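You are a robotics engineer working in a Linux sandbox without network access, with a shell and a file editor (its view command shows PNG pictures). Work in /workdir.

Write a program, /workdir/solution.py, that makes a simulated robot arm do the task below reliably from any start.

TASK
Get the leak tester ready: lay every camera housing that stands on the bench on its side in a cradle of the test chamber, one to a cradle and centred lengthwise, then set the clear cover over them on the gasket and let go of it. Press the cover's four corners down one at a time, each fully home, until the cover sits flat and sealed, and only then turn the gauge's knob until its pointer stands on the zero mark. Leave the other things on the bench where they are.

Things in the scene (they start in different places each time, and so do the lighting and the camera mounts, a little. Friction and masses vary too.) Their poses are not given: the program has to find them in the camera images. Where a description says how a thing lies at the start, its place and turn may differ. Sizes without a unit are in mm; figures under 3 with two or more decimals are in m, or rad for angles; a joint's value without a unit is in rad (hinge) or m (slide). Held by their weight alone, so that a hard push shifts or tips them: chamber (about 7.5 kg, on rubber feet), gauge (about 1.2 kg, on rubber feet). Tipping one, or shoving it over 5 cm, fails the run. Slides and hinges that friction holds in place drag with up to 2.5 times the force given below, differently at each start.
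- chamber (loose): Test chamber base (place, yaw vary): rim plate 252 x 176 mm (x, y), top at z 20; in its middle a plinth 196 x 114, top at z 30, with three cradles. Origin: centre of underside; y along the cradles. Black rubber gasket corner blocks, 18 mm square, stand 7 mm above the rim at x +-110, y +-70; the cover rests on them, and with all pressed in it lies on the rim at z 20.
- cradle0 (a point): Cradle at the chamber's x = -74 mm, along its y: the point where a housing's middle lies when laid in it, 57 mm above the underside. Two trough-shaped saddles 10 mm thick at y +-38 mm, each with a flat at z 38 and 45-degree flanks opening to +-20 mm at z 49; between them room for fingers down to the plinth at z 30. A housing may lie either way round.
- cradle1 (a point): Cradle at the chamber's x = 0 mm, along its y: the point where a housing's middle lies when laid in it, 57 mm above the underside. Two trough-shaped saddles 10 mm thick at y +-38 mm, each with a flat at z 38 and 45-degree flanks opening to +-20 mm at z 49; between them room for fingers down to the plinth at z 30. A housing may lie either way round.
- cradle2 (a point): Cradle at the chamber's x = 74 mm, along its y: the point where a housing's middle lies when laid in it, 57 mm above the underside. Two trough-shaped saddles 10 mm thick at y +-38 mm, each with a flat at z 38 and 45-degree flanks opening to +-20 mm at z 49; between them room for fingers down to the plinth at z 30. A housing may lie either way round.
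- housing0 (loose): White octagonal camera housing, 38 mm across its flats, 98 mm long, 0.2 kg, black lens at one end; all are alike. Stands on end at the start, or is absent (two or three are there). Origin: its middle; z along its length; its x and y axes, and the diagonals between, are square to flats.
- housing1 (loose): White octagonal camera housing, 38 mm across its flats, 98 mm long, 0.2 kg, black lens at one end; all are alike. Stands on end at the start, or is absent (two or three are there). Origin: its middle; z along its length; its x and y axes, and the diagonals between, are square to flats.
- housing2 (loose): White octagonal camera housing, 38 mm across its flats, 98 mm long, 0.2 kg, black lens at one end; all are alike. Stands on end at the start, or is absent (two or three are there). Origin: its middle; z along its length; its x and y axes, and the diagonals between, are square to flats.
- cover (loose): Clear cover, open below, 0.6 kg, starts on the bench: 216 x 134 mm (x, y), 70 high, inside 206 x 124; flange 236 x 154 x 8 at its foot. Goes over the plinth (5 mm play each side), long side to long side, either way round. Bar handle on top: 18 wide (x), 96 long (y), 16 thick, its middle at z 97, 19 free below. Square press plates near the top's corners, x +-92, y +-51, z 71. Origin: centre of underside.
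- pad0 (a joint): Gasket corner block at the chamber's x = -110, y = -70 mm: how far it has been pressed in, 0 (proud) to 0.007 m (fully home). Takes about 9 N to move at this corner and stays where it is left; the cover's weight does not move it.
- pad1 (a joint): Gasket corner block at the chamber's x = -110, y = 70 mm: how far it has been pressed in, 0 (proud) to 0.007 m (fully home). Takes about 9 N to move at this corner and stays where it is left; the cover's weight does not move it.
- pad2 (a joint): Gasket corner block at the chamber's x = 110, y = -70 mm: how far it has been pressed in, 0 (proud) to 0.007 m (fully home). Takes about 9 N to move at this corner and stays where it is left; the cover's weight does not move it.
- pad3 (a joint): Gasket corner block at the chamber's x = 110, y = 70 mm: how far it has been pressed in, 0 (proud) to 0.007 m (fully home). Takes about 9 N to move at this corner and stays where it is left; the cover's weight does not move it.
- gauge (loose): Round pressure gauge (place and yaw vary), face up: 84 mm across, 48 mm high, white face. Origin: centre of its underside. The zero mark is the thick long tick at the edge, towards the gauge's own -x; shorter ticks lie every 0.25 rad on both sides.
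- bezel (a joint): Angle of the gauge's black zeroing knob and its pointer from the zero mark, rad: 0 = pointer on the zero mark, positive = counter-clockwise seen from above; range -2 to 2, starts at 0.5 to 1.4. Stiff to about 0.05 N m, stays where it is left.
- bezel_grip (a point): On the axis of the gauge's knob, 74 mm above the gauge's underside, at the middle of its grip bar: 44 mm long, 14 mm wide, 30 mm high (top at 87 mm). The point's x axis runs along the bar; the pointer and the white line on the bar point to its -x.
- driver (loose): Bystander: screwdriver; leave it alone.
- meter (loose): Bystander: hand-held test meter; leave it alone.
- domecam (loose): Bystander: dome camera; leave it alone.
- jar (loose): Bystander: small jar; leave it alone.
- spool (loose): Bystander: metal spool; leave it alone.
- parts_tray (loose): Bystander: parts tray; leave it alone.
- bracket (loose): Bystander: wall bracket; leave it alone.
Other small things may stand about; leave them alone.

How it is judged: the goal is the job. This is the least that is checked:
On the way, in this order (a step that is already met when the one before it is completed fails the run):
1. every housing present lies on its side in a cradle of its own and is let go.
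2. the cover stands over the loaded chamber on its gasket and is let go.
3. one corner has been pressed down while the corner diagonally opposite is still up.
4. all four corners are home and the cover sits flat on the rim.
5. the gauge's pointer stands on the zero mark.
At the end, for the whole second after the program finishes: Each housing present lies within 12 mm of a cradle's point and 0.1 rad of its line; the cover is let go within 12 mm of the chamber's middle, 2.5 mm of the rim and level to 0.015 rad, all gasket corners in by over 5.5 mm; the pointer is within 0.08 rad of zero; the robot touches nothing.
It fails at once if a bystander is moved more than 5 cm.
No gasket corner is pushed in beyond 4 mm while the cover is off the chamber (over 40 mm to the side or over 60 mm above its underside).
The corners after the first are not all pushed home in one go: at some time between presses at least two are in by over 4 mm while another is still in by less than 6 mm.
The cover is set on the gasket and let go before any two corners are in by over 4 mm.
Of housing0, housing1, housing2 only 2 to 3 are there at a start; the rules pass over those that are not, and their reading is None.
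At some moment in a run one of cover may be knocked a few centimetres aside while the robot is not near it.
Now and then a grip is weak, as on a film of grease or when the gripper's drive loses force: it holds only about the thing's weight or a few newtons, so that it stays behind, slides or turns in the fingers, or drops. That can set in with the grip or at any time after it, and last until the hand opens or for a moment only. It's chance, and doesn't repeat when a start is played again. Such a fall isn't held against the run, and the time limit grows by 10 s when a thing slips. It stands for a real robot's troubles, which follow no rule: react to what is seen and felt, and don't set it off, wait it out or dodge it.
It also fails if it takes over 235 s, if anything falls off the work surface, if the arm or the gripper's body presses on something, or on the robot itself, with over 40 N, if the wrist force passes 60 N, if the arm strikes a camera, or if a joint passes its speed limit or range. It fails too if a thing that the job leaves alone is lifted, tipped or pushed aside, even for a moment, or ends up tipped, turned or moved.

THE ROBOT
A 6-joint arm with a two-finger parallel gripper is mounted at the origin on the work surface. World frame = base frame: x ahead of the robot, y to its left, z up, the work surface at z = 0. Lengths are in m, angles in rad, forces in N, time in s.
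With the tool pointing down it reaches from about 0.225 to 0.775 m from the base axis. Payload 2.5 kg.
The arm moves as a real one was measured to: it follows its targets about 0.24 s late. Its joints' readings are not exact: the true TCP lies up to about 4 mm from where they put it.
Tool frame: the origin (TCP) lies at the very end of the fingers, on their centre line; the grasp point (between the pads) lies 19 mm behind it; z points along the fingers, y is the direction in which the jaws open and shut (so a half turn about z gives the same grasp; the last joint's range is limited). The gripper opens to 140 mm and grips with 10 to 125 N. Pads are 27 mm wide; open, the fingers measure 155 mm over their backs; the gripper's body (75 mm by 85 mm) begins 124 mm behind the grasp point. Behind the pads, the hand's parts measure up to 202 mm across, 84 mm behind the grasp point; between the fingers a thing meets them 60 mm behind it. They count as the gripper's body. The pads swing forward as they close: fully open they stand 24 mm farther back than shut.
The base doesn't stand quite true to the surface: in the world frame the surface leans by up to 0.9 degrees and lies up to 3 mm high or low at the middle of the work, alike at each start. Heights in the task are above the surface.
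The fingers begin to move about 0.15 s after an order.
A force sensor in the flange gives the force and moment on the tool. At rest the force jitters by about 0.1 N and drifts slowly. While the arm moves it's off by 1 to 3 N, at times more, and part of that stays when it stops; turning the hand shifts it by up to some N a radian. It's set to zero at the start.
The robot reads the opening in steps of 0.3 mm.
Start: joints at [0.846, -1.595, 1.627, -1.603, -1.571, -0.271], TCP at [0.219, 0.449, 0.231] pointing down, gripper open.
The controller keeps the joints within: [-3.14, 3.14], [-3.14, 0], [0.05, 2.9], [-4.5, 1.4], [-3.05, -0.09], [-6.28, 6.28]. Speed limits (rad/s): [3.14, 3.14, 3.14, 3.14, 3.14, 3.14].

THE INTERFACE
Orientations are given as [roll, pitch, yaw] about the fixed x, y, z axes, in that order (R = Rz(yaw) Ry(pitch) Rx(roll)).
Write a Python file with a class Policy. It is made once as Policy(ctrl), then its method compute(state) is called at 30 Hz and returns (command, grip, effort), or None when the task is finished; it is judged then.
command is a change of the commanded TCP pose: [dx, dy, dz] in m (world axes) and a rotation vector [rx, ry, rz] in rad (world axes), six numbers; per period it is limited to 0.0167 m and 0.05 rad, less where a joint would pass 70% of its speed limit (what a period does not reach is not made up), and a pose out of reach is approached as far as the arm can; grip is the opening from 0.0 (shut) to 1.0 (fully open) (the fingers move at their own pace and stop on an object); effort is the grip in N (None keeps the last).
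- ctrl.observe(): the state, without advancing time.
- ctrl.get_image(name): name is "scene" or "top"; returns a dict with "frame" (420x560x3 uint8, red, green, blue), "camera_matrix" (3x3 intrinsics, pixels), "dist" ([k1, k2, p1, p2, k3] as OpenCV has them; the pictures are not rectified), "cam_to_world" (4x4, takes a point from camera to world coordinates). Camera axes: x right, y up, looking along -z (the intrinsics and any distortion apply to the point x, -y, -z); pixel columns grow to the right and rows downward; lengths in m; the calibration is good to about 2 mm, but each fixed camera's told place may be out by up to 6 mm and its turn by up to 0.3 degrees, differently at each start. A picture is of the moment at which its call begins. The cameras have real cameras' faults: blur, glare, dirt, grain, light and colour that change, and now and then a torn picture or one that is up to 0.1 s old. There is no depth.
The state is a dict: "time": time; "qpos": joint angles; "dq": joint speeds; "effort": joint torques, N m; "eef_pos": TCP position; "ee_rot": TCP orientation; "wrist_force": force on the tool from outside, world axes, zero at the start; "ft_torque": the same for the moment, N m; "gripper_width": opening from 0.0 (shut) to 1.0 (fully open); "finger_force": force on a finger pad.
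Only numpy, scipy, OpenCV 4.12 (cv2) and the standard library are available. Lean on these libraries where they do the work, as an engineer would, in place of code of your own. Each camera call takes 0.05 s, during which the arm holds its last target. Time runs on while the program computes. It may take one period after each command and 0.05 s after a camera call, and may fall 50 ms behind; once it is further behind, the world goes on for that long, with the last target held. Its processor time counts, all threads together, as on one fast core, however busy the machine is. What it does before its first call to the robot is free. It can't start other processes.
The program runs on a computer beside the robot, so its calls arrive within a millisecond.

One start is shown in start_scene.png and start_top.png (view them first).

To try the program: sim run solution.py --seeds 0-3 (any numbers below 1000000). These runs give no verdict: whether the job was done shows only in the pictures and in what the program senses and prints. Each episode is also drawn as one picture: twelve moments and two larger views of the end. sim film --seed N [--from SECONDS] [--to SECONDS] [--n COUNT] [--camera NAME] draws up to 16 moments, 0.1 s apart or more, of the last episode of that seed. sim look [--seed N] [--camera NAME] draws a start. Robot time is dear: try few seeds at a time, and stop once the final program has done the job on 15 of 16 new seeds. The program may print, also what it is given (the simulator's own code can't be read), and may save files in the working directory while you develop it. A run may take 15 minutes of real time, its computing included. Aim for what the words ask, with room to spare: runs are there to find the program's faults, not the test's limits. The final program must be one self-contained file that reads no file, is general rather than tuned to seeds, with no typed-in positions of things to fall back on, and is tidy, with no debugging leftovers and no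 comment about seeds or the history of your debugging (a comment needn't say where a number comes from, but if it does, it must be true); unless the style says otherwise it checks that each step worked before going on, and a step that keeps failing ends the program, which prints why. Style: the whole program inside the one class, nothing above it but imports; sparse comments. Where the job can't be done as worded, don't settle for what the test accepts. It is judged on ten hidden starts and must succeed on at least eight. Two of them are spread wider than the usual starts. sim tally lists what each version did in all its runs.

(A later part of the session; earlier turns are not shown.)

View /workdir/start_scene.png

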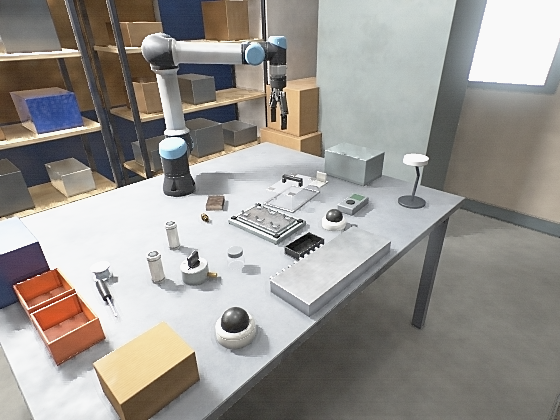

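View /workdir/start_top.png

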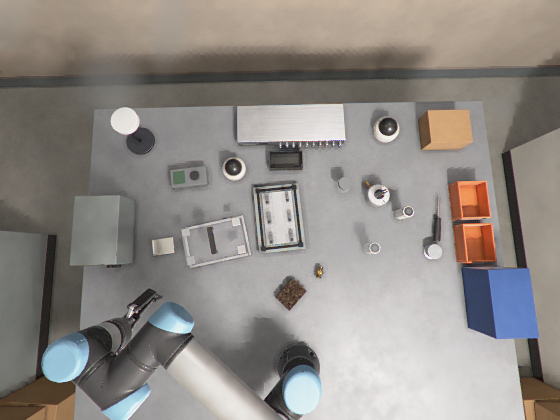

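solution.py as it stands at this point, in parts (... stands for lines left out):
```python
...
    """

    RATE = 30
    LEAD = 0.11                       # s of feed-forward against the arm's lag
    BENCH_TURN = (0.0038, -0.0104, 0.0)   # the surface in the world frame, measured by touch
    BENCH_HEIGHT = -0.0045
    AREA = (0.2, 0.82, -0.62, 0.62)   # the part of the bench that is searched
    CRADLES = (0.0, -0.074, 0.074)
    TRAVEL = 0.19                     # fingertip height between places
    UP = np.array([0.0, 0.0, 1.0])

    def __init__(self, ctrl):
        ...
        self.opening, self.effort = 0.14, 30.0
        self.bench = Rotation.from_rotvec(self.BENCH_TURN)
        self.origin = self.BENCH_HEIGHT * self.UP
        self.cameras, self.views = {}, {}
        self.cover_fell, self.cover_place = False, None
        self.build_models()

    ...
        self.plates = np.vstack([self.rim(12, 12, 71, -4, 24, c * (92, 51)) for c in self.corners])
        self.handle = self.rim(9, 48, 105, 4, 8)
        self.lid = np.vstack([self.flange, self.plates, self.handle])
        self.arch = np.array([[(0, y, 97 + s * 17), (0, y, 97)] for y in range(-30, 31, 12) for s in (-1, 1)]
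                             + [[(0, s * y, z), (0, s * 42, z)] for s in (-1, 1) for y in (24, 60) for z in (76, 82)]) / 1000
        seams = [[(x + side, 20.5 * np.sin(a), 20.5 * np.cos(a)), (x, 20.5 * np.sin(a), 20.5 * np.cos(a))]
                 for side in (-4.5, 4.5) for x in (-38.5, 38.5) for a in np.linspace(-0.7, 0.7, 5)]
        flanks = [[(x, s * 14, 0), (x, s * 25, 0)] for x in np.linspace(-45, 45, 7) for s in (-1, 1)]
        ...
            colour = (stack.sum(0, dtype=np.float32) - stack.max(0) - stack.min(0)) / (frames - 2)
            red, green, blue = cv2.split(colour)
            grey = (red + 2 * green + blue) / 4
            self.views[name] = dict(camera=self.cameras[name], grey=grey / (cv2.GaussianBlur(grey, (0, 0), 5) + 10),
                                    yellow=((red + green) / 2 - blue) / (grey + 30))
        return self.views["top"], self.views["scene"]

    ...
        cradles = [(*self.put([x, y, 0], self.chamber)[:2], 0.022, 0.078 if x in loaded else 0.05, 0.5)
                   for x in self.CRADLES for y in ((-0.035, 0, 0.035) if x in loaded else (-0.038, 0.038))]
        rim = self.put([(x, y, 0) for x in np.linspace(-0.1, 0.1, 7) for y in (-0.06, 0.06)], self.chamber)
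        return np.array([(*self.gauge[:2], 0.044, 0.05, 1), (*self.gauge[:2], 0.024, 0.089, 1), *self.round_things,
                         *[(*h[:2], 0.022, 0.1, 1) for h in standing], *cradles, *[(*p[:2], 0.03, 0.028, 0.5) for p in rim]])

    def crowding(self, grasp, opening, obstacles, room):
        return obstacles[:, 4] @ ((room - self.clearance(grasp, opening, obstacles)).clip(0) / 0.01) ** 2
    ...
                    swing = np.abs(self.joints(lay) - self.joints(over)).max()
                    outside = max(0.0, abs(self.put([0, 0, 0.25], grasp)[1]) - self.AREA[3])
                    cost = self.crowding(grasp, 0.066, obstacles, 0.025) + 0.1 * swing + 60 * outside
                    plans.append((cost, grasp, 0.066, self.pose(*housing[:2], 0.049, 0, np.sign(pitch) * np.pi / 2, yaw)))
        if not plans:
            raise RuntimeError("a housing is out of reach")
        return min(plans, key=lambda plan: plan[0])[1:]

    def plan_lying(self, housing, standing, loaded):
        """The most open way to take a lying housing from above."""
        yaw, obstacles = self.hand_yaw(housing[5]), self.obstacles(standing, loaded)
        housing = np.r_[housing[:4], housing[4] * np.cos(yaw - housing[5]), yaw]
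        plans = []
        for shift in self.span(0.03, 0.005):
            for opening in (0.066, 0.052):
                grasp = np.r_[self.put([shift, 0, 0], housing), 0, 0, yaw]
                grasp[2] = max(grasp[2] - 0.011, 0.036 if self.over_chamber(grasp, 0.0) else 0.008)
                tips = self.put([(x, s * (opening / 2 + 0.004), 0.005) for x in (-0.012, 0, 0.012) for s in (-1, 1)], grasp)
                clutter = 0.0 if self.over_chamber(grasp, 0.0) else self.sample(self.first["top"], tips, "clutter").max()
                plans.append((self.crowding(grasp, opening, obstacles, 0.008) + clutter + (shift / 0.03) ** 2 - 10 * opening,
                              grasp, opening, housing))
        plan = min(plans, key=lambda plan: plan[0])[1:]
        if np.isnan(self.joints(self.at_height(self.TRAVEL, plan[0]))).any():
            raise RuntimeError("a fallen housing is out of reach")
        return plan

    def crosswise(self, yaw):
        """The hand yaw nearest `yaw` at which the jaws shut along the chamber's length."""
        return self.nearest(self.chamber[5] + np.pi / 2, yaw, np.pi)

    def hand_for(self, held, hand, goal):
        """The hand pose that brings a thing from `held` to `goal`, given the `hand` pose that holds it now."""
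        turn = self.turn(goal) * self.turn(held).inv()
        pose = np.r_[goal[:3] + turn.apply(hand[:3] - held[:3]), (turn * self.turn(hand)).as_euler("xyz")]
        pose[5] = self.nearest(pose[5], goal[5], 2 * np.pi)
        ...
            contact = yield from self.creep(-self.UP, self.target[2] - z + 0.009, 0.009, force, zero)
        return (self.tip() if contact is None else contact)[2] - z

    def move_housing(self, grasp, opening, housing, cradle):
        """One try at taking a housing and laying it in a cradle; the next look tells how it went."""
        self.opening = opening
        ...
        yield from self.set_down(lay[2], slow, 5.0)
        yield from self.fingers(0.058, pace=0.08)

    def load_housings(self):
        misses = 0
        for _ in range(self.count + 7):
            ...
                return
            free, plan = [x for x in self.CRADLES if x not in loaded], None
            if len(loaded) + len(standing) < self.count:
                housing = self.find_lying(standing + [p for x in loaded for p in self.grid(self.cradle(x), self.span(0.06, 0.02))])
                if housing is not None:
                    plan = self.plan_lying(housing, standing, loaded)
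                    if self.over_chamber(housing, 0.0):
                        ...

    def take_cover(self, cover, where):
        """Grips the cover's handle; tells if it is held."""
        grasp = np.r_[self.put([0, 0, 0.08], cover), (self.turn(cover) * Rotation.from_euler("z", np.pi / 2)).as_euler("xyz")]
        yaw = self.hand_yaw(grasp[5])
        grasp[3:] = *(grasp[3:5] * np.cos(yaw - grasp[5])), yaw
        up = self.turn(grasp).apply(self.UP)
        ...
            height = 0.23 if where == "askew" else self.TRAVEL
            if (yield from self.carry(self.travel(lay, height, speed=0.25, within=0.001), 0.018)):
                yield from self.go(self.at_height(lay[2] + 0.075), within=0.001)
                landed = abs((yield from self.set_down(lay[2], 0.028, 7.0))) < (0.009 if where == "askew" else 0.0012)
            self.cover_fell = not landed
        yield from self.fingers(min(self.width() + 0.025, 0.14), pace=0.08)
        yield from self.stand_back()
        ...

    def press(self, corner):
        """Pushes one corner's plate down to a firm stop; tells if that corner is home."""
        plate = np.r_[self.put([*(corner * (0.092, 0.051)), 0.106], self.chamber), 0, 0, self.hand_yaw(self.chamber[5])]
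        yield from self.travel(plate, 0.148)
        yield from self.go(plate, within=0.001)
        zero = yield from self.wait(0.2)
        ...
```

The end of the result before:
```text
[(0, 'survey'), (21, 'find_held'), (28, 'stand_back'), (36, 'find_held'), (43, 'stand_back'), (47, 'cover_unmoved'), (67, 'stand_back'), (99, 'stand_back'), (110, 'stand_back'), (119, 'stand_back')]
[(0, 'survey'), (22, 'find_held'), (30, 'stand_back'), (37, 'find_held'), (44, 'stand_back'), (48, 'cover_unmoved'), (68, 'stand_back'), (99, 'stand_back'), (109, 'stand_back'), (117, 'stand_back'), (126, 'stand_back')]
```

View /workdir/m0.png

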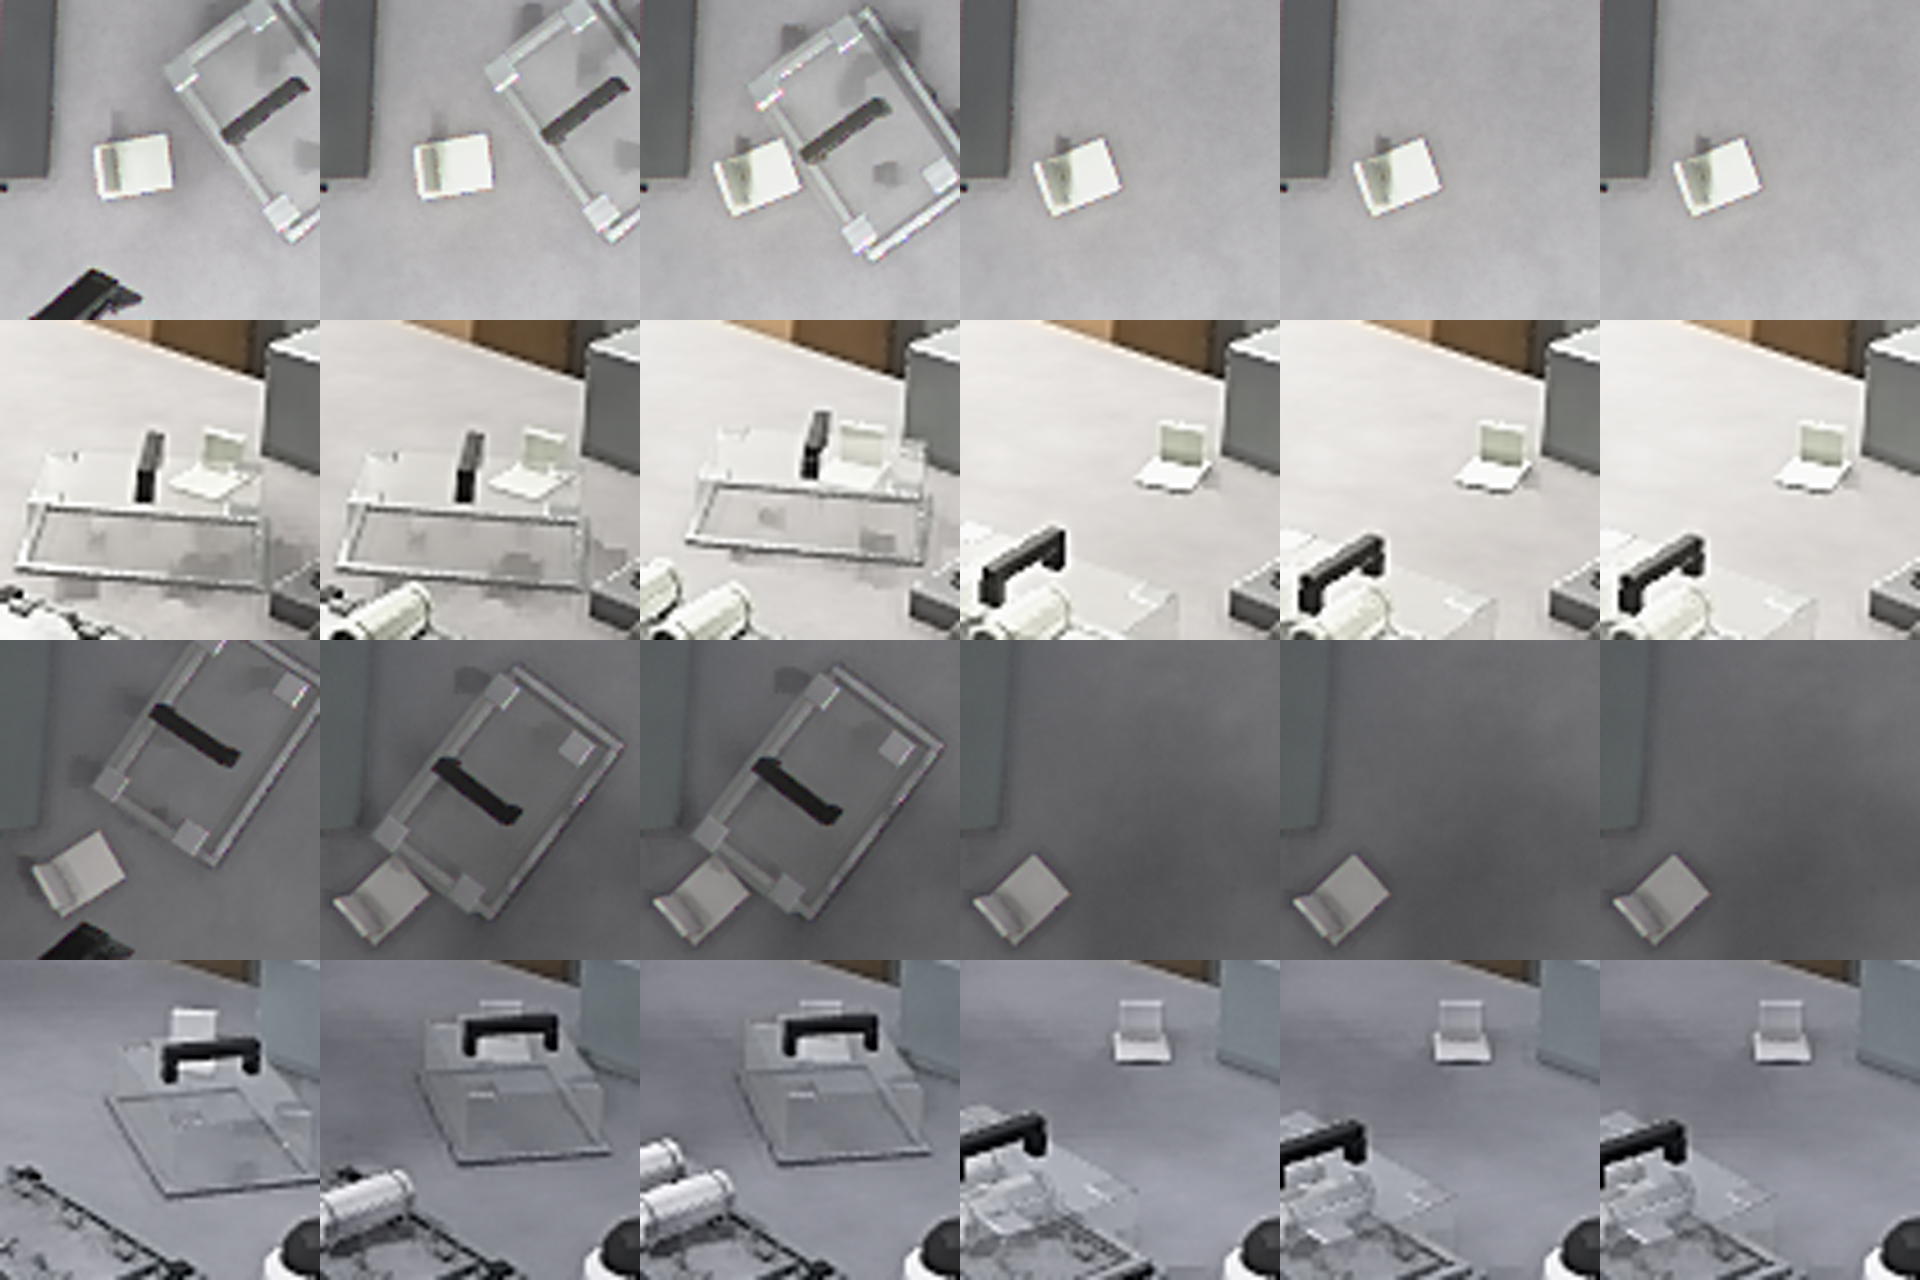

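```bash
cd /workdir; python3 - <<'E'
s=open('solution.py').read()
def rep(a,b):
    global s
    assert a in s,a
    s=s.replace(a,b)
rep('''    LEAD = 0.11                       # s of feed-forward against the arm's lag
    BENCH_TURN = (0.0038, -0.0104, 0.0)   # the surface in the world frame, measured by touch
    BENCH_HEIGHT = -0.0045
    AREA = (0.2, 0.82, -0.62, 0.62)   # the part of the bench that is searched
    CRADLES = (0.0, -0.074, 0.074)
    TRAVEL = 0.19                     # fingertip height between places
''','''    LEAD = 0.11                           # s of feed-forward against the arm's lag
    BENCH_TURN = (0.0038, -0.0104, 0.0)   # the surface in the world frame, measured by touch
    BENCH_HEIGHT = -0.0045
    AREA = (0.2, 0.82, -0.62, 0.62)       # the part of the bench that is searched
    CRADLES = (0.0, -0.074, 0.074)        # along the chamber's x, in the order they are filled
    TRAVEL = 0.19                         # fingertip height between places
''')
rep('''        self.cameras, self.views = {}, {}
''','''        self.cameras, self.views, self.first = {}, {}, {}
        self.chamber = self.gauge = None
        self.count, self.round_things = 0, []
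''')
rep('''        self.arch = np.array([[(0, y, 97 + s * 17), (0, y, 97)] for y in range(-30, 31, 12) for s in (-1, 1)]
                             + [[(0, s * y, z), (0, s * 42, z)] for s in (-1, 1) for y in (24, 60) for z in (76, 82)]) / 1000
''','''        beam = [[(0, y, 97 + s * 17), (0, y, 97)] for y in range(-30, 31, 12) for s in (-1, 1)]
        posts = [[(0, s * y, z), (0, s * 42, z)] for s in (-1, 1) for y in (24, 60) for z in (76, 82)]
        self.arch = np.array(beam + posts) / 1000   # the cover's handle, seen from the side
''')
rep('''            self.views[name] = dict(camera=self.cameras[name], grey=grey / (cv2.GaussianBlur(grey, (0, 0), 5) + 10),
                                    yellow=((red + green) / 2 - blue) / (grey + 30))''','''            self.views[name] = dict(camera=self.cameras[name], yellow=((red + green) / 2 - blue) / (grey + 30),
                                    grey=grey / (cv2.GaussianBlur(grey, (0, 0), 5) + 10))''')
rep('''        return np.array([(*self.gauge[:2], 0.044, 0.05, 1), (*self.gauge[:2], 0.024, 0.089, 1), *self.round_things,
                         *[(*h[:2], 0.022, 0.1, 1) for h in standing], *cradles, *[(*p[:2], 0.03, 0.028, 0.5) for p in rim]])
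''','''        gauge = [(*self.gauge[:2], 0.044, 0.05, 1), (*self.gauge[:2], 0.024, 0.089, 1)]
        return np.array(gauge + cradles + self.round_things + [(*h[:2], 0.022, 0.1, 1) for h in standing]
                        + [(*p[:2], 0.03, 0.028, 0.5) for p in rim])
''')
rep('''                    plans.append((cost, grasp, 0.066, self.pose(*housing[:2], 0.049, 0, np.sign(pitch) * np.pi / 2, yaw)))
''','''                    upright = self.pose(*housing[:2], 0.049, 0, np.sign(pitch) * np.pi / 2, yaw)
                    plans.append((cost, grasp, 0.066, upright))
''')
rep('''                grasp[2] = max(grasp[2] - 0.011, 0.036 if self.over_chamber(grasp, 0.0) else 0.008)
                tips = self.put([(x, s * (opening / 2 + 0.004), 0.005) for x in (-0.012, 0, 0.012) for s in (-1, 1)], grasp)
                clutter = 0.0 if self.over_chamber(grasp, 0.0) else self.sample(self.first["top"], tips, "clutter").max()
                plans.append((self.crowding(grasp, opening, obstacles, 0.008) + clutter + (shift / 0.03) ** 2 - 10 * opening,
                              grasp, opening, housing))
''','''                on_chamber = self.over_chamber(grasp, 0.0)
                grasp[2] = max(grasp[2] - 0.011, 0.036 if on_chamber else 0.008)
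                tips = self.grid(grasp, self.span(0.012, 0.012), np.array([-1, 1]) * (opening / 2 + 0.004), 0.005)
                clutter = 0.0 if on_chamber else self.sample(self.first["top"], tips[:, :3], "clutter").max()
                cost = self.crowding(grasp, opening, obstacles, 0.008) + clutter + (shift / 0.03) ** 2 - 10 * opening
                plans.append((cost, grasp, opening, housing))
''')
rep('''                housing = self.find_lying(standing + [p for x in loaded for p in self.grid(self.cradle(x), self.span(0.06, 0.02))])
''','''                taken = [p for x in loaded for p in self.grid(self.cradle(x), self.span(0.06, 0.02))]
                housing = self.find_lying(standing + taken)
''')
rep('''        grasp = np.r_[self.put([0, 0, 0.08], cover), (self.turn(cover) * Rotation.from_euler("z", np.pi / 2)).as_euler("xyz")]
''','''        across = self.turn(cover) * Rotation.from_euler("z", np.pi / 2)
        grasp = np.r_[self.put([0, 0, 0.08], cover), across.as_euler("xyz")]
''')
rep('''                landed = abs((yield from self.set_down(lay[2], 0.028, 7.0))) < (0.009 if where == "askew" else 0.0012)
''','''                high = yield from self.set_down(lay[2], 0.028, 7.0)
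                landed = abs(high) < (0.009 if where == "askew" else 0.0012)
''')
rep('''        plate = np.r_[self.put([*(corner * (0.092, 0.051)), 0.106], self.chamber), 0, 0, self.hand_yaw(self.chamber[5])]
''','''        spot = self.put([*(corner * (0.092, 0.051)), 0.106], self.chamber)
        plate = self.pose(*spot, yaw=self.hand_yaw(self.chamber[5]))
''')
open('solution.py','w').write(s)
E
awk 'length>120{print FILENAME":"NR": "length}' solution.py; sed -n 280,645p solution.py
```

```bash
cd /workdir; echo '{"drop":{"38:1":2.75,"14:0":0.5}}' > faults.json; sim run dbg.py --seeds 14 | grep -v "press True"; echo '{}' > faults.json
```

```text
solution.py:362: 122
solution.py:399: 124
solution.py:432: 121
solution.py:478: 121
        score = sum(weight * self.sharpness(self.views[name], model, poses).reshape(-1, len(angles)).max(0)
                    for name, model, weight in (("top", self.bar, 1.0), ("scene", self.bar[:12], 0.3)))
        return angles[score.argmax()]

    def find_standing(self):
        top, scene = (self.scan(view, self.lens, self.AREA, 0.002) for view in self.views.values())
        spots = self.peaks((top + cv2.dilate(scene[0], np.ones((5, 5)))) / 2, self.AREA, 0.002, count=3)
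        return [self.fit(self.views["top"], self.lens, p, turning=False) for p, score in spots if score > 0.62]

    def barrel_match(self, view, poses):
        rise = np.tanh(self.contrast(view, self.barrel, poses) / 0.1)
        seams = np.minimum(rise[..., :10], rise[..., 10:20]).mean(-1)
        return 0.55 * seams + 0.45 * rise[..., 20:34].mean(-1) - 0.25 * np.abs(rise[..., 34:]).mean(-1)

    def housing_match(self, poses, before):
        """How well both cameras show a housing along the x axis of each pose that `before` did not."""
        poses, total = np.array(poses), 0.0
        for name, view in self.views.items():
            poses[..., 3] = 0.0
            sight = self.turn(poses).inv().apply(view["camera"]["place"] - poses[..., :3])
            poses[..., 3] = np.arctan2(-sight[..., 1], sight[..., 2])
            total += (self.barrel_match(view, poses) - 0.7 * self.barrel_match(before[name], poses).clip(0)) / 2
        return total

    def fit_housing(self, poses, before):
        pose = poses[self.housing_match(poses, before).argmax()]
        pose = self.refine(lambda p: self.housing_match(p, before), pose, (0.002, 0.002, 0.002, 0, 0.04, 0.04))
        return pose, self.housing_match(pose, before)

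    def cradle(self, x):
        return np.r_[self.put([x, 0, 0.057], self.chamber), 0, 0, self.chamber[5] + np.pi / 2]

    def loaded(self, x):
        """Tells if a housing lies well in the cradle at the chamber's x."""
        cradle = self.cradle(x)
        poses = self.grid(cradle, self.span(0.05, 0.002), self.span(0.002, 0.002), 0.002)
        pose, score = self.fit_housing(poses, self.first)
        across, along, up = np.abs(self.local(pose) - (x, 0, 0.057))
        return (score > 0.28 and across < 0.006 and along < 0.007 and up < 0.008
                and np.hypot(*(pose - cradle)[4:]) < 0.12)

    def sight_line(self, point, heights):
        """Shifts that take a point to other heights without moving it in the top picture."""
        ray = self.cameras["top"]["place"] - point
        return np.outer((heights - point[2]) / ray[2], np.r_[ray, 0, 0, 0])

    def find_lying(self, known):
        """The likeliest fallen or badly laid housing away from the `known` places, or None."""
        yaws, flat = np.arange(-np.pi / 2, np.pi / 2, 0.08), self.barrel[:34] + 0.03 * self.UP
        flat[..., 2] = flat[..., 2].round(2)
        now, before = (self.scan(views["top"], flat, self.AREA, 0.002, yaws) for views in (self.views, self.first))
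        scores = now - 0.7 * before.clip(0)
        found = []
        for spot, _ in self.peaks(scores, self.AREA, 0.002, yaws, count=14, apart=0.015):
            spot[2] = 0.03
            poses = self.grid(spot, self.span(0.004, 0.002), self.span(0.003, 0.003), pitch=self.span(0.5, 0.125))
            poses = poses[:, None] + self.sight_line(spot[:3], np.arange(0.019, 0.1, 0.005))
            pose, score = self.fit_housing(poses.reshape(-1, 6), self.first)
            if all(np.hypot(*(pose - other)[:2]) > 0.028 for other in known):
                found.append((score, pose))
        score, pose = max(found, key=lambda f: f[0], default=(0.0, None))
        return pose if score > 0.3 else None

    def find_held(self, expected):
        """A housing in the hand, which may have slid or turned between the pads."""
        before, play = self.views, self.span(0.004, 0.002)
        self.look(3)
        _, unmoved = self.fit_housing(self.grid(expected, play, z=play), before)
        if unmoved > 0.4:
            return expected
        poses = self.grid(expected, self.span(0.054, 0.002), z=self.span(0.054, 0.003), pitch=self.span(1.5, 0.1))
        pads = self.turn(poses).inv().apply(self.put([0, 0, 0.012], self.target) - poses[:, :3])
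        pose, score = self.fit_housing(poses[(np.abs(pads[:, 0]) < 0.056) & (np.abs(pads[:, 2]) < 0.016)], before)
        return np.r_[pose[:3], 0, pose[4], expected[5]] if score > max(0.3, unmoved + 0.1) else expected

    def find_round_things(self, standing):
        """The likeliest places of the spool and the jar (plain discs), as obstacles."""
        found = []
        for radius, height in ((28, 38), (24, 58)):
            edge = self.ring(radius + 3, radius - 3, height, 24)
            inside = np.vstack([self.ring(radius - 6, 10, height, 10), self.ring(radius - 10, 0, height, 6)])
            top, scene = (self.scan(view, edge, self.AREA, 0.002, signed=False)
                          - 0.5 * self.scan(view, inside, self.AREA, 0.002, signed=False) for view in self.views.values())
            scores = np.sqrt(top.clip(0) * cv2.dilate(scene[0], np.ones((3, 3))).clip(0))
            spots = [(p, score) for p, score in self.peaks(scores, self.AREA, 0.002, count=15) if score > 0.3
                     and not self.over_chamber(p, 0.015) and np.hypot(*(p - self.gauge)[:2]) > 0.06
                     and all(np.hypot(*(p - h)[:2]) > 0.042 for h in standing)]
            found += [(*p[:2], radius / 1000 + 0.003, height / 1000 + 0.004, min(1.0, (score / 0.6) ** 4))
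                      for p, score in spots]
        return found

    def local(self, pose):
        """A position in the chamber's frame."""
        return self.turn(self.chamber).inv().apply(pose[:3] - self.chamber[:3])

    def over_chamber(self, pose, margin):
        return bool(np.all(np.abs(self.local(pose)[:2]) < np.array([0.126, 0.088]) + margin))

    def cover_match(self, poses):
        top, scene = self.views.values()
        return (0.6 * self.match(top, self.lid, poses) + 0.2 * self.match(scene, self.arch, poses)
                + 0.2 * np.tanh(np.abs(self.contrast(scene, self.flange, poses)) / 0.2).mean(-1))

    def find_cover(self):
        """The cover's pose, and whether it lies on the "bench", on the "chamber" or "askew"."""
        top, yaws = self.views["top"], np.arange(-np.pi / 2, np.pi / 2, 0.06)
        shifts = self.span(0.012, 0.003)
        poses = self.grid(self.at_height(0.027, self.chamber), shifts, shifts, yaw=self.span(0.06, 0.03))
        on_chamber = self.fit(top, self.lid, poses[self.match(top, self.lid, poses).argmax()])
        (spot, _), = self.peaks(self.scan(top, self.lid, self.AREA, 0.004, yaws), self.AREA, 0.004, yaws)
        on_bench = self.fit(top, self.lid, spot)
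        level = [(self.cover_match(on_chamber), on_chamber, "chamber")]
        if not any(self.over_chamber(p, -0.008) for p in self.put(self.flange[:, 0], on_bench)):
            level.append((self.cover_match(on_bench), on_bench, "bench"))
        found = list(level)
        if self.cover_fell or max(self.match(top, self.lid, f[1]) for f in level) < 0.5:
            handles = self.peaks(self.scan(top, self.handle, self.AREA, 0.003, yaws), self.AREA, 0.003, yaws, count=5)
            for handle, _ in handles:
                handle[2] = 0.105
                poses = self.grid(handle, roll=self.span(0.7, 0.07), pitch=self.span(0.56, 0.07), yaw=self.span(0.03, 0.03))
                poses[:, :3] -= self.turn(poses).apply(0.105 * self.UP)
                poses = (poses[:, None] + self.sight_line(handle[:3], np.arange(0.105, 0.2, 0.012))).reshape(-1, 6)
                pose = self.refine(self.cover_match, poses[self.cover_match(poses).argmax()],
                                   (0.003, 0.003, 0.005, 0.04, 0.04, 0.03))
                same = any(np.linalg.norm((pose - p)[:3]) < (0.03 if on == "bench" else 0.013) for _, p, on in level)
                if not same or np.hypot(*pose[3:5]) > 0.1:
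                    found.append((self.cover_match(pose) - 0.05, pose, "askew"))
        score, pose, where = max(found, key=lambda f: f[0])
        if score < 0.35:
            raise RuntimeError("the cover cannot be found")
        return pose, where

    def cover_unmoved(self, cover):
        """Looks again, from the side, where the arm does not hide the cover."""
        model = np.vstack([self.arch, self.flange])
        edges = [np.tanh(self.contrast(view, model, cover) / 0.2) for view in (self.views["scene"], self.look(3)[1])]
        return np.corrcoef(edges)[0, 1] > 0.5

    def cover_error(self, cover):
        """How far the cover's walls are from being centred round the plinth."""
        twist = abs(self.nearest(cover[5] - self.chamber[5], 0.0, np.pi))
        return np.max(np.abs(self.local(cover)[:2]) + twist * np.array([0.057, 0.098]))

    def survey(self):
        top, scene = self.look(7)
        self.first = self.views
        top["clutter"] = cv2.GaussianBlur(np.abs(cv2.Laplacian(top["grey"], -1, ksize=3)), (0, 0), 1.2)
        self.chamber, self.gauge = self.find_chamber(), self.find_gauge(self.AREA, 5)
        if self.chamber is None or self.gauge is None:
            return False
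        # The scene camera is brought into line with the top one on things that both see.
        shifts = self.grid(self.pose(), self.span(0.03, 0.002), self.span(0.03, 0.002))
        score = self.match(scene, self.gasket, self.chamber + shifts) + self.match(scene, self.dial, self.gauge + shifts)
        shift = shifts[score.argmax()]
        self.align(scene["camera"],
                   [*self.blocks(self.fit(scene, self.gasket, self.chamber + shift)),
                    self.fit(scene, self.dial, self.gauge + shift, turning=False)[:3] + 0.048 * self.UP],
                   [*self.blocks(self.chamber), self.gauge[:3] + 0.048 * self.UP])
        return True

    # ---- motion

    def rotation(self, pose):
        return self.bench * self.turn(pose) * Rotation.from_euler("x", np.pi)

    def tip(self):
        return self.bench.inv().apply(self.state["eef_pos"] - self.origin)

    def force(self):
        return self.bench.inv().apply(self.state["wrist_force"])

    def width(self):
        return 0.14 * self.state["gripper_width"]

    def measured(self):
        turn = self.bench.inv() * Rotation.from_euler("xyz", self.state["ee_rot"]) * Rotation.from_euler("x", -np.pi)
        pose, q = np.r_[self.tip(), turn.as_euler("xyz")], self.state["qpos"]
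        pose[5] = self.nearest(pose[5], q[0] - q[5], 2 * np.pi)
        return pose

    def step(self, pose):
        previous, self.target = self.target, pose.copy()
        return np.r_[self.bench.apply(pose[:3] - previous[:3]),
                     (self.rotation(pose) * self.rotation(previous).inv()).as_rotvec()]

    def wait(self, seconds):
        """Holds still; returns the mean wrist force."""
        forces = []
        for _ in range(round(seconds * self.RATE)):
            yield np.zeros(6)
            forces.append(self.force())
        return np.mean(forces, axis=0)

    def go(self, goal, speed=0.38, within=0.003):
        """A smooth, straight move that ends with the fingertips `within` of the goal."""
        start, change = self.target, goal - self.target
        length, angle = np.linalg.norm(change[:3]), np.linalg.norm(change[3:])
        sweep = 8 * np.nan_to_num(np.abs(np.diff([self.joints(p) for p in np.linspace(start, goal, 9)], axis=0))).max()
        time = max(1.5 * length / speed, 1.5 * angle / 1.2, 1.5 * sweep / 1.7, 2 * np.sqrt(length), np.sqrt(angle), 0.25)
        for u in np.linspace(0, 1, round(time * self.RATE) + 1)[1:]:
            yield self.step(start + change * (u * u * (3 - 2 * u) + self.LEAD / time * 6 * u * (1 - u)))
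        for count in range(60):
            error = self.measured() - goal
            if np.linalg.norm(error[:3]) < within and np.linalg.norm(error[3:]) < 5 * within:
                return
            if count == 30:   # part of a command was cut off by a limit
                self.target = self.measured()
            yield self.step(self.target + np.clip(goal - self.target, -0.004, 0.004))
        raise RuntimeError("the arm does not reach its target")

    def at_height(self, z, pose=None):
        pose = (self.target if pose is None else pose).copy()
        pose[2] = z
        return pose

    def travel(self, goal, height=TRAVEL, **options):
        """Goes up, across and stops over the goal."""
        if self.target[2] < height - 0.001:
            yield from self.go(self.at_height(height), within=0.012)
        yield from self.go(self.at_height(height, goal), **options)

    def creep(self, direction, distance, speed, force=4.0, zero=None):
        """Moves until something pushes back or the grip is lost; returns the fingertips' place then, or None."""
        if zero is None:
            zero = yield from self.wait(0.2)
        start, stride, width = self.target, np.r_[direction, 0, 0, 0], self.width()
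        for count in range(1, round((distance / speed + 0.25) * self.RATE)):
            yield self.step(start + stride * min(speed * (count / self.RATE + min(count / 60, self.LEAD)), distance))
            if (zero - self.force()) @ direction > force or self.width() < width - 0.008:
                contact = self.tip()
                yield self.step(start + stride * ((contact - start[:3]) @ direction - 0.002))
                yield from self.wait(0.1)
                yield self.step(self.target + stride * 0.0017)
                return contact
        return None

    def fingers(self, opening, effort=None, pace=0.25):
        """Opens or shuts the hand and waits until the fingers have stopped."""
        self.effort = effort or self.effort
        self.opening, widths = self.width(), []
        while self.opening != opening:
            gap = opening - self.opening
            self.opening = opening if abs(gap) < pace / self.RATE else self.opening + np.sign(gap) * pace / self.RATE
            yield np.zeros(6)
            widths.append(self.width())
            if gap < 0 and self.width() - self.opening > 0.25 * pace + 0.006:
                self.opening = opening
        while len(widths) < 8 or (np.ptp(widths[-5:]) > 0.0004 and len(widths) < 90):
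            yield np.zeros(6)
            widths.append(self.width())

    def grip(self, size, effort):
        """Shuts the hand on a thing; tells if it is held firmly. A limp grip is taken anew."""
        opening = self.opening
        for _ in range(2):
            yield from self.fingers(0.0, effort, pace=0.06)
            if not size - 0.004 < self.width() < size + 0.006:
                return False
            if self.state["finger_force"] > 0.3 * effort:
                return True
            yield from self.fingers(opening)
        return False

    def carry(self, motion, size):
        """Runs a motion for as long as a thing stays in the hand; tells if it did."""
        for command in motion:
            yield command
            if self.width() < size - 0.006:
                yield from self.wait(0.3)
                return False
        return True

    def hand_yaw(self, yaw):
        """Of the two hand yaws that give one grasp, the one nearer the hand's, kept off the wrist's limits."""
        return self.nearest(yaw, np.clip(self.target[5], -1.5, 1.5), np.pi)

    def stand_back(self, y=0.0):
        """Draws the arm out of both cameras' way and looks."""
        yield from self.travel(self.pose(0.27, y, yaw=self.target[5]), within=0.01)
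        self.look()

    # ---- the job

    def run(self):
        self.target = self.measured()
        try:
            yield from self.get_bearings()
            yield from self.load_housings()
            yield from self.close_chamber()
            yield from self.zero_gauge()
            print("Done: the leak tester is ready.")
        except RuntimeError as reason:
            print(f"Stopped: {reason}.")
        yield from self.wait(0.2)

    def get_bearings(self):
        for _ in range(3):
            if self.survey():
                break
            yield from self.stand_back()
        else:
            raise RuntimeError("the chamber or the gauge cannot be found")
        seen = self.blocks(self.chamber)
        yield from self.feel_chamber()
        for camera in self.cameras.values():
            self.align(camera, seen, self.blocks(self.chamber))
        self.gauge = self.find_gauge(self.around(self.gauge, 0.03), 1)
        standing = self.find_standing()
        if self.gauge is None or len(standing) < 2:
            raise RuntimeError("the gauge or the housings cannot be made out")
        self.count, self.round_things = len(standing), self.find_round_things(standing)

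    def feel_chamber(self):
        """Finds the chamber by touch: its plinth, a saddle's inner face and the end of an outer saddle."""
        along, across, _ = self.turn(self.chamber).as_matrix().T
        if along @ self.chamber[:3] < 0:
            along = -along
        yaw, self.opening = self.hand_yaw(self.chamber[5]), 0.0

        def spot(offset, z):
            return np.r_[self.chamber[:3] + offset + z * self.UP, 0, 0, yaw]

        def touch(direction, distance, speed):
            contact = yield from self.creep(direction, distance, speed)
            if contact is None:
                raise RuntimeError("the chamber is not where it was seen")
            return contact - self.chamber[:3]

        yield from self.travel(spot(0, 0))
        yield from self.go(spot(0, 0.036), within=0.0005)
        rise = (yield from touch(-self.UP, 0.012, 0.006))[2] - 0.0298
        yield from self.go(spot(0, 0.035 + rise))
        yield from self.go(spot(0.012 * across, 0.035 + rise), within=0.0005)
        self.chamber[:3] += across * ((yield from touch(across, 0.028, 0.012)) @ across - 0.026)
        yield from self.go(spot(0.02 * across, 0.035 + rise))
        outside = 0.038 * across - 0.124 * along
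        yield from self.travel(spot(outside, 0), 0.07)
        yield from self.go(spot(outside, 0.038 + rise), within=0.0005)
        self.chamber[:3] += along * ((yield from touch(along, 0.028, 0.012)) @ along + 0.1096)
        yield from self.go(self.target - np.r_[0.005 * along, 0, 0, 0])
        self.origin = self.origin + rise * self.UP
        self.target[2] -= rise

    def obstacles(self, standing, loaded):
        cradles = [(*self.put([x, y, 0], self.chamber)[:2], 0.022, 0.078 if x in loaded else 0.05, 0.5)
                   for x in self.CRADLES for y in ((-0.035, 0, 0.035) if x in loaded else (-0.038, 0.038))]
        rim = self.put([(x, y, 0) for x in np.linspace(-0.1, 0.1, 7) for y in (-0.06, 0.06)], self.chamber)
        gauge = [(*self.gauge[:2], 0.044, 0.05, 1), (*self.gauge[:2], 0.024, 0.089, 1)]
        return np.array(gauge + cradles + self.round_things + [(*h[:2], 0.022, 0.1, 1) for h in standing]
                        + [(*p[:2], 0.03, 0.028, 0.5) for p in rim])

    def crowding(self, grasp, opening, obstacles, room):
        return obstacles[:, 4] @ ((room - self.clearance(grasp, opening, obstacles)).clip(0) / 0.01) ** 2

    def plan_standing(self, standing, loaded, cradle):
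        """The most open way to take any standing housing, with the hand leaning by 45 degrees."""
        plans, here = [], self.at_height(self.TRAVEL)
        for housing in standing:
            obstacles = self.obstacles([h for h in standing if h is not housing], loaded)
            for heading in np.arange(0, 2 * np.pi, np.pi / 18):
                yaw = self.hand_yaw(heading)
                pitch = np.pi / 4 * np.cos(yaw - heading)
                grasp = self.pose(*housing[:2], 0.052, 0, pitch, yaw)
                grasp[:3] = self.put([0, 0, -0.012], grasp)
                over = self.at_height(self.TRAVEL, grasp)
                lay = self.pose(*self.cradle(cradle)[:2], self.TRAVEL, 0, -pitch, self.crosswise(yaw))
```

```text
seed 14: stopped at 89.38 s: the force at the wrist passed 60 N (89.38 s, 12.22 s of it while the program computed)
  peaks (forces smoothed over 0.04 s; joint_speed as a share of its limit): {'wrist_N': 62.03, 'joint_speed': 0.41}
  printed:
    12.2 housing [ 0.5335 -0.3143  0.049   0.      1.5708  0.1745] grasp [ 0.5252 -0.3157  0.0435  0.      0.7854  0.1745] 0.066 -> 0.0
    27.5 down 1.6 w 38.3
    30.0 housing [ 0.4634 -0.2802  0.049   0.     -1.5708  2.4435] grasp [ 0.4569 -0.2747  0.0435  0.     -0.7854  2.4435] 0.066 -> -0.074
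    35.2 will drop 38:1
    40.6 LOST 0.038 [ 0.4912 -0.0062  0.1053]
    42.3 lying [ 0.5254 -0.0108  0.0592  0.     -0.1315 -1.3223] 0.52
    42.3 housing [ 0.5254 -0.0108  0.0592  0.      0.1315  1.8193] grasp [0.5218 0.0036 0.0462 0.     0.     1.8193] 0.052 -> -0.074
    49.7 grip failed 0.038 0.0157 16.796852314146236
    51.9 lying [ 0.5257 -0.0112  0.0589  0.     -0.1315 -1.3327] 0.55
    51.9 housing [ 0.5257 -0.0112  0.0589  0.      0.1315  1.8089] grasp [0.5222 0.0033 0.0459 0.     0.     1.8089] 0.052 -> -0.074
    59.3 grip failed 0.038 0.0152 16.684074529912323
    61.5 lying [ 0.5252 -0.0111  0.0593  0.     -0.1298 -1.3245] 0.53
    61.5 housing [ 0.5252 -0.0111  0.0593  0.      0.1298  1.8171] grasp [0.5216 0.0033 0.0463 0.     0.     1.8171] 0.052 -> -0.074
    68.8 grip failed 0.038 0.0167 16.94958760868758
    71.0 lying [ 0.5258 -0.0118  0.0581  0.     -0.1441 -1.3336] 0.55
    71.0 housing [ 0.5258 -0.0118  0.0581  0.      0.1441  1.808 ] grasp [ 0.5328 -0.0406  0.0515  0.      0.      1.808 ] 0.052 -> -0.074
    78.8 grip failed 0.038 0.0203 16.812448702330585
    81.1 lying [ 0.5294 -0.0101  0.0558  0.     -0.1484 -1.3512] 0.5
    81.1 housing [ 0.5294 -0.0101  0.0558  0.      0.1484  1.7904] grasp [ 0.5359 -0.039   0.0493  0.      0.      1.7904] 0.066 -> -0.074
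    89.0 grip failed 0.038 0.0213 13.818237257364672
seed 14 drawn, picture: /workdir/pics/film_58_14.png
1 run
```

View /workdir/pics/film_58_14.png

```bash
cd /workdir; python3 - <<'E'
s=open('solution.py').read()
def rep(a,b):
    global s
    assert a in s,a
    s=s.replace(a,b)
a=s.index("    def obstacles(");b=s.index("    def crowding")
s=s[:a]+'''    def obstacles(self, standing, loaded):
        fixtures = [(x + dx, y, 0.007, 0.049) for x in self.CRADLES for dx in (-0.014, 0, 0.014) for y in (-0.038, 0.038)]
        fixtures += [(x, y, 0.02, 0.078) for x in loaded for y in self.span(0.03, 0.015)]
        fixtures += [(x, y, 0.03, 0.028) for x in self.span(0.1, 0.025) for y in (-0.06, 0.06)]
        return np.array([(*self.put([x, y, 0], self.chamber)[:2], r, z, 0.5) for x, y, r, z in fixtures]
                        + [(*self.gauge[:2], 0.044, 0.05, 1), (*self.gauge[:2], 0.024, 0.089, 1)]
                        + [(*h[:2], 0.022, 0.1, 1) for h in standing] + self.round_things)

'''+s[b:]
a=s.index("    def plan_lying(");b=s.index("    def crosswise")
s=s[:a]+'''    def plan_lying(self, housing, standing, loaded):
        """The most open way to take a lying housing from above: across its flats or by its ends."""
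        yaw, obstacles = self.hand_yaw(housing[5]), self.obstacles(standing, loaded)
        housing = np.r_[housing[:4], housing[4] * np.cos(yaw - housing[5]), yaw]
        level = housing * (1, 1, 1, 1, 0, 1)
        ways = [(shift, 0.0, opening, housing) for shift in self.span(0.03, 0.005) for opening in (0.066, 0.052)]
        ways.append((0.0, -np.copysign(np.pi / 2, yaw), 0.122, level))
        plans = []
        for shift, quarter, opening, held in ways:
            grasp = np.r_[self.put([shift, 0, 0], housing), 0, 0, yaw + quarter]
            on_chamber = self.over_chamber(grasp, 0.0)
            tips = self.at_height(max(grasp[2] - 0.011, 0.038 if on_chamber else 0.009), grasp)
            grasp[2] = tips[2] - (0.006 if quarter else 0.0)   # the pads stand back on a wide thing
            cost = self.crowding(tips, opening, obstacles, 0.008) + (shift / 0.03) ** 2 + 0.3 * (opening != 0.066)
            cost += 2 * sum(np.hypot(*(grasp - g)[:2]) < 0.015 and abs(np.cos(grasp[5] - g[5])) > 0.7 for g in self.blocked)
            if not on_chamber:
                pads = self.grid(tips, self.span(0.012, 0.012), np.array([-1, 1]) * (opening / 2 + 0.004), 0.005)
                cost += self.sample(self.first["top"], pads[:, :3], "clutter").max()
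            plans.append((cost, grasp, opening, held))
        plan = min(plans, key=lambda plan: plan[0])[1:]
        if np.isnan(self.joints(self.at_height(self.TRAVEL, plan[0]))).any():
            raise RuntimeError("a fallen housing is out of reach")
        return plan

'''+s[b:]
a=s.index("    def move_housing(");b=s.index("    def load_housings")
s=s[:a]+'''    def take_housing(self, grasp, opening, size):
        self.opening = opening
        yield from self.travel(grasp)
        if grasp[4]:
            yield from self.go(grasp, speed=0.2, within=0.001)
        else:   # a fallen one may lie against something
            yield from self.go(self.at_height(grasp[2] + 0.045), within=0.001)
            contact = yield from self.creep(-self.UP, 0.045, 0.012)
            if contact is not None:
                self.blocked.append(grasp)
                if contact[2] > grasp[2] + 0.004 or size > 0.05:
                    return False
                yield from self.go(self.at_height(contact[2] + 0.005), within=0.001)
        if (yield from self.grip(size, 22.0)):
            return True
        self.blocked.append(grasp)
        yield from self.fingers(opening)
        return False

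    def move_housing(self, grasp, opening, housing, cradle):
        """One try at taking a housing and laying it in a cradle; the next look tells how it went."""
        by_ends = opening > 0.098
        size = 0.098 if by_ends else 0.038
        if not (yield from self.take_housing(grasp, opening, size)):
            return
        goal, above = self.cradle(cradle), self.pose(z=0.06)
        goal[5] = self.crosswise(housing[5])
        lay = self.hand_for(housing, self.target, goal)
        if not (yield from self.carry(self.travel(lay), size)):
            return
        yield from self.go(lay + above, within=0.001)
        held = goal + above if by_ends else self.find_held(goal + above)
        slipped = not np.allclose(held, goal + above)
        if slipped:
            held[4] = self.nearest(held[4], self.target[4], np.pi)
            lay = self.hand_for(held, self.target, goal)
        if abs(lay[4]) > 1.0:   # turned too far in the fingers to be laid flat: stand it back where it came from
            held[4] = self.nearest(held[4], self.target[4] + np.pi / 2, np.pi)
            lay = self.hand_for(held, self.target, self.pose(*housing[:2], 0.049, 0, np.pi / 2, housing[5]))
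            yield from self.travel(lay, 0.22)
        if (yield from self.carry(self.go(lay + 0.8 * above), size)):
            yield from self.set_down(lay[2], 0.028 if slipped else 0.014, 5.0)
            yield from self.fingers(size + 0.02, pace=0.08)

'''+s[b:]
rep("self.count, self.round_things = 0, []","self.count, self.round_things, self.blocked = 0, [], []")
rep('''            yield from self.fingers(0.0, effort, pace=0.06)
            if not size - 0.004 < self.width() < size + 0.006:
                return False
''','''            yield from self.fingers(size - 0.014, effort, pace=0.06)   # no further, as the pads swing forward
            if not size - 0.004 < self.width() < size + 0.006:
                return False
            self.opening = 0.0
            yield from self.wait(0.3)
''')
rep('''            top, scene = (self.scan(view, edge, self.AREA, 0.002, signed=False)
                          - 0.5 * self.scan(view, inside, self.AREA, 0.002, signed=False) for view in self.views.values())
''','''            top, scene = (self.scan(view, edge, self.AREA, 0.002, signed=False)
                          - 0.5 * self.scan(view, inside, self.AREA, 0.002, signed=False)
                          for view in self.views.values())
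''')
rep('''                poses = self.grid(handle, roll=self.span(0.7, 0.07), pitch=self.span(0.56, 0.07), yaw=self.span(0.03, 0.03))
''','''                poses = self.grid(handle, roll=self.span(0.7, 0.07), pitch=self.span(0.56, 0.07),
                                  yaw=self.span(0.03, 0.03))
''')
rep('''        score = self.match(scene, self.gasket, self.chamber + shifts) + self.match(scene, self.dial, self.gauge + shifts)
''','''        score = (self.match(scene, self.gasket, self.chamber + shifts)
                 + self.match(scene, self.dial, self.gauge + shifts))
''')
rep('''        time = max(1.5 * length / speed, 1.5 * angle / 1.2, 1.5 * sweep / 1.7, 2 * np.sqrt(length), np.sqrt(angle), 0.25)
''','''        time = max(1.5 * max(length / speed, angle / 1.2, sweep / 1.7), 2 * np.sqrt(length), np.sqrt(angle), 0.25)
''')
rep('''        fixtures = [(x + dx, y, 0.007, 0.049) for x in self.CRADLES for dx in (-0.014, 0, 0.014) for y in (-0.038, 0.038)]
''','''        fixtures = [(x + dx, y, 0.007, 0.049)
                    for x in self.CRADLES for dx in self.span(0.014, 0.014) for y in (-0.038, 0.038)]
''')
rep('''            cost += 2 * sum(np.hypot(*(grasp - g)[:2]) < 0.015 and abs(np.cos(grasp[5] - g[5])) > 0.7 for g in self.blocked)
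''','''            cost += 2 * sum(np.hypot(*(grasp - tried)[:2]) < 0.015 and abs(np.cos(grasp[5] - tried[5])) > 0.7
                            for tried in self.blocked)
''')
open('solution.py','w').write(s)
E
awk 'length>120{print FILENAME":"NR": "length}' solution.py
echo '{"drop":{"38:1":2.75,"14:0":0.5}}' > faults.json; sim run dbg.py --seeds 14 | grep -v "press True"; echo '{}' > faults.json
```

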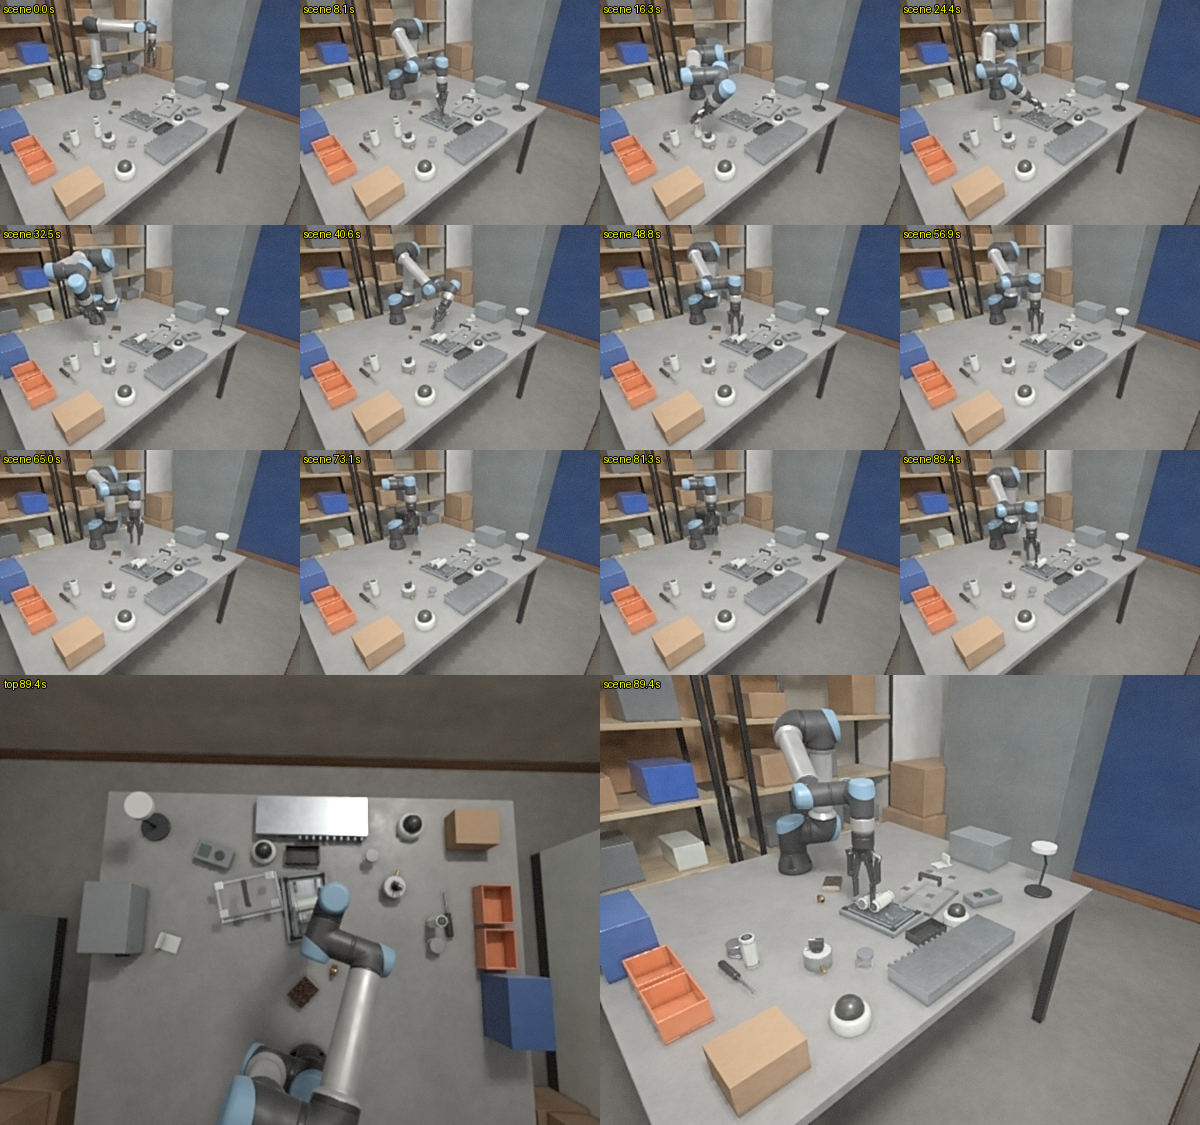

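```text
seed 14: ran (153.03 s, 6.07 s of it while the program computed)
  peaks (forces smoothed over 0.04 s; joint_speed as a share of its limit): {'wrist_N': 38.34, 'joint_speed': 0.48}
  printed:
    12.2 housing [ 0.5335 -0.3143  0.049   0.      1.5708  0.1745] grasp [ 0.5252 -0.3157  0.0435  0.      0.7854  0.1745] 0.066 -> 0.0
    27.7 down 1.6 w 38.3
    30.2 housing [ 0.4634 -0.2802  0.049   0.     -1.5708  2.4435] grasp [ 0.4569 -0.2747  0.0435  0.     -0.7854  2.4435] 0.066 -> -0.074
    35.6 will drop 38:1
    41.0 LOST 0.038 [ 0.4912 -0.0062  0.1053]
    42.8 lying [ 0.5258 -0.0109  0.0575  0.     -0.1382 -1.3399] 0.54
    42.8 housing [ 0.5258 -0.0109  0.0575  0.      0.      1.8017] grasp [ 0.5258 -0.0109  0.0405  0.      0.      0.2309] 0.122 -> -0.074
    58.1 down 10.6 w 99.5
    60.3 housing [ 0.5164 -0.4519  0.049   0.      1.5708  0.5236] grasp [ 0.5091 -0.4562  0.0435  0.      0.7854  0.5236] 0.066 -> 0.074
    74.1 down 2.7 w 39.6
    76.8 cover bench [ 0.5971  0.2287  0.      0.      0.     -1.3337] 0.84 
    97.5 down 0.2 w 16.7
    99.8 cover chamber [0.5638 0.0088 0.027  0.     0.     0.1532] 0.78 [-0.0001 -0.001 ]
    129.9 flat [0.5637 0.0098 0.1249]
    131.6 gauge [ 0.6415 -0.3078 -0.3084] knob 1.35
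    136.7 will drop 14:0
    142.0 gauge [ 0.6418 -0.3084 -0.3667] knob 0.12
    150.9 gauge [ 0.6418 -0.3081 -0.371 ] knob 0.09
    Done: the leak tester is ready.
    saved 12 t 151.6167
seed 14 drawn, picture: /workdir/pics/film_59_14.png
1 run
```

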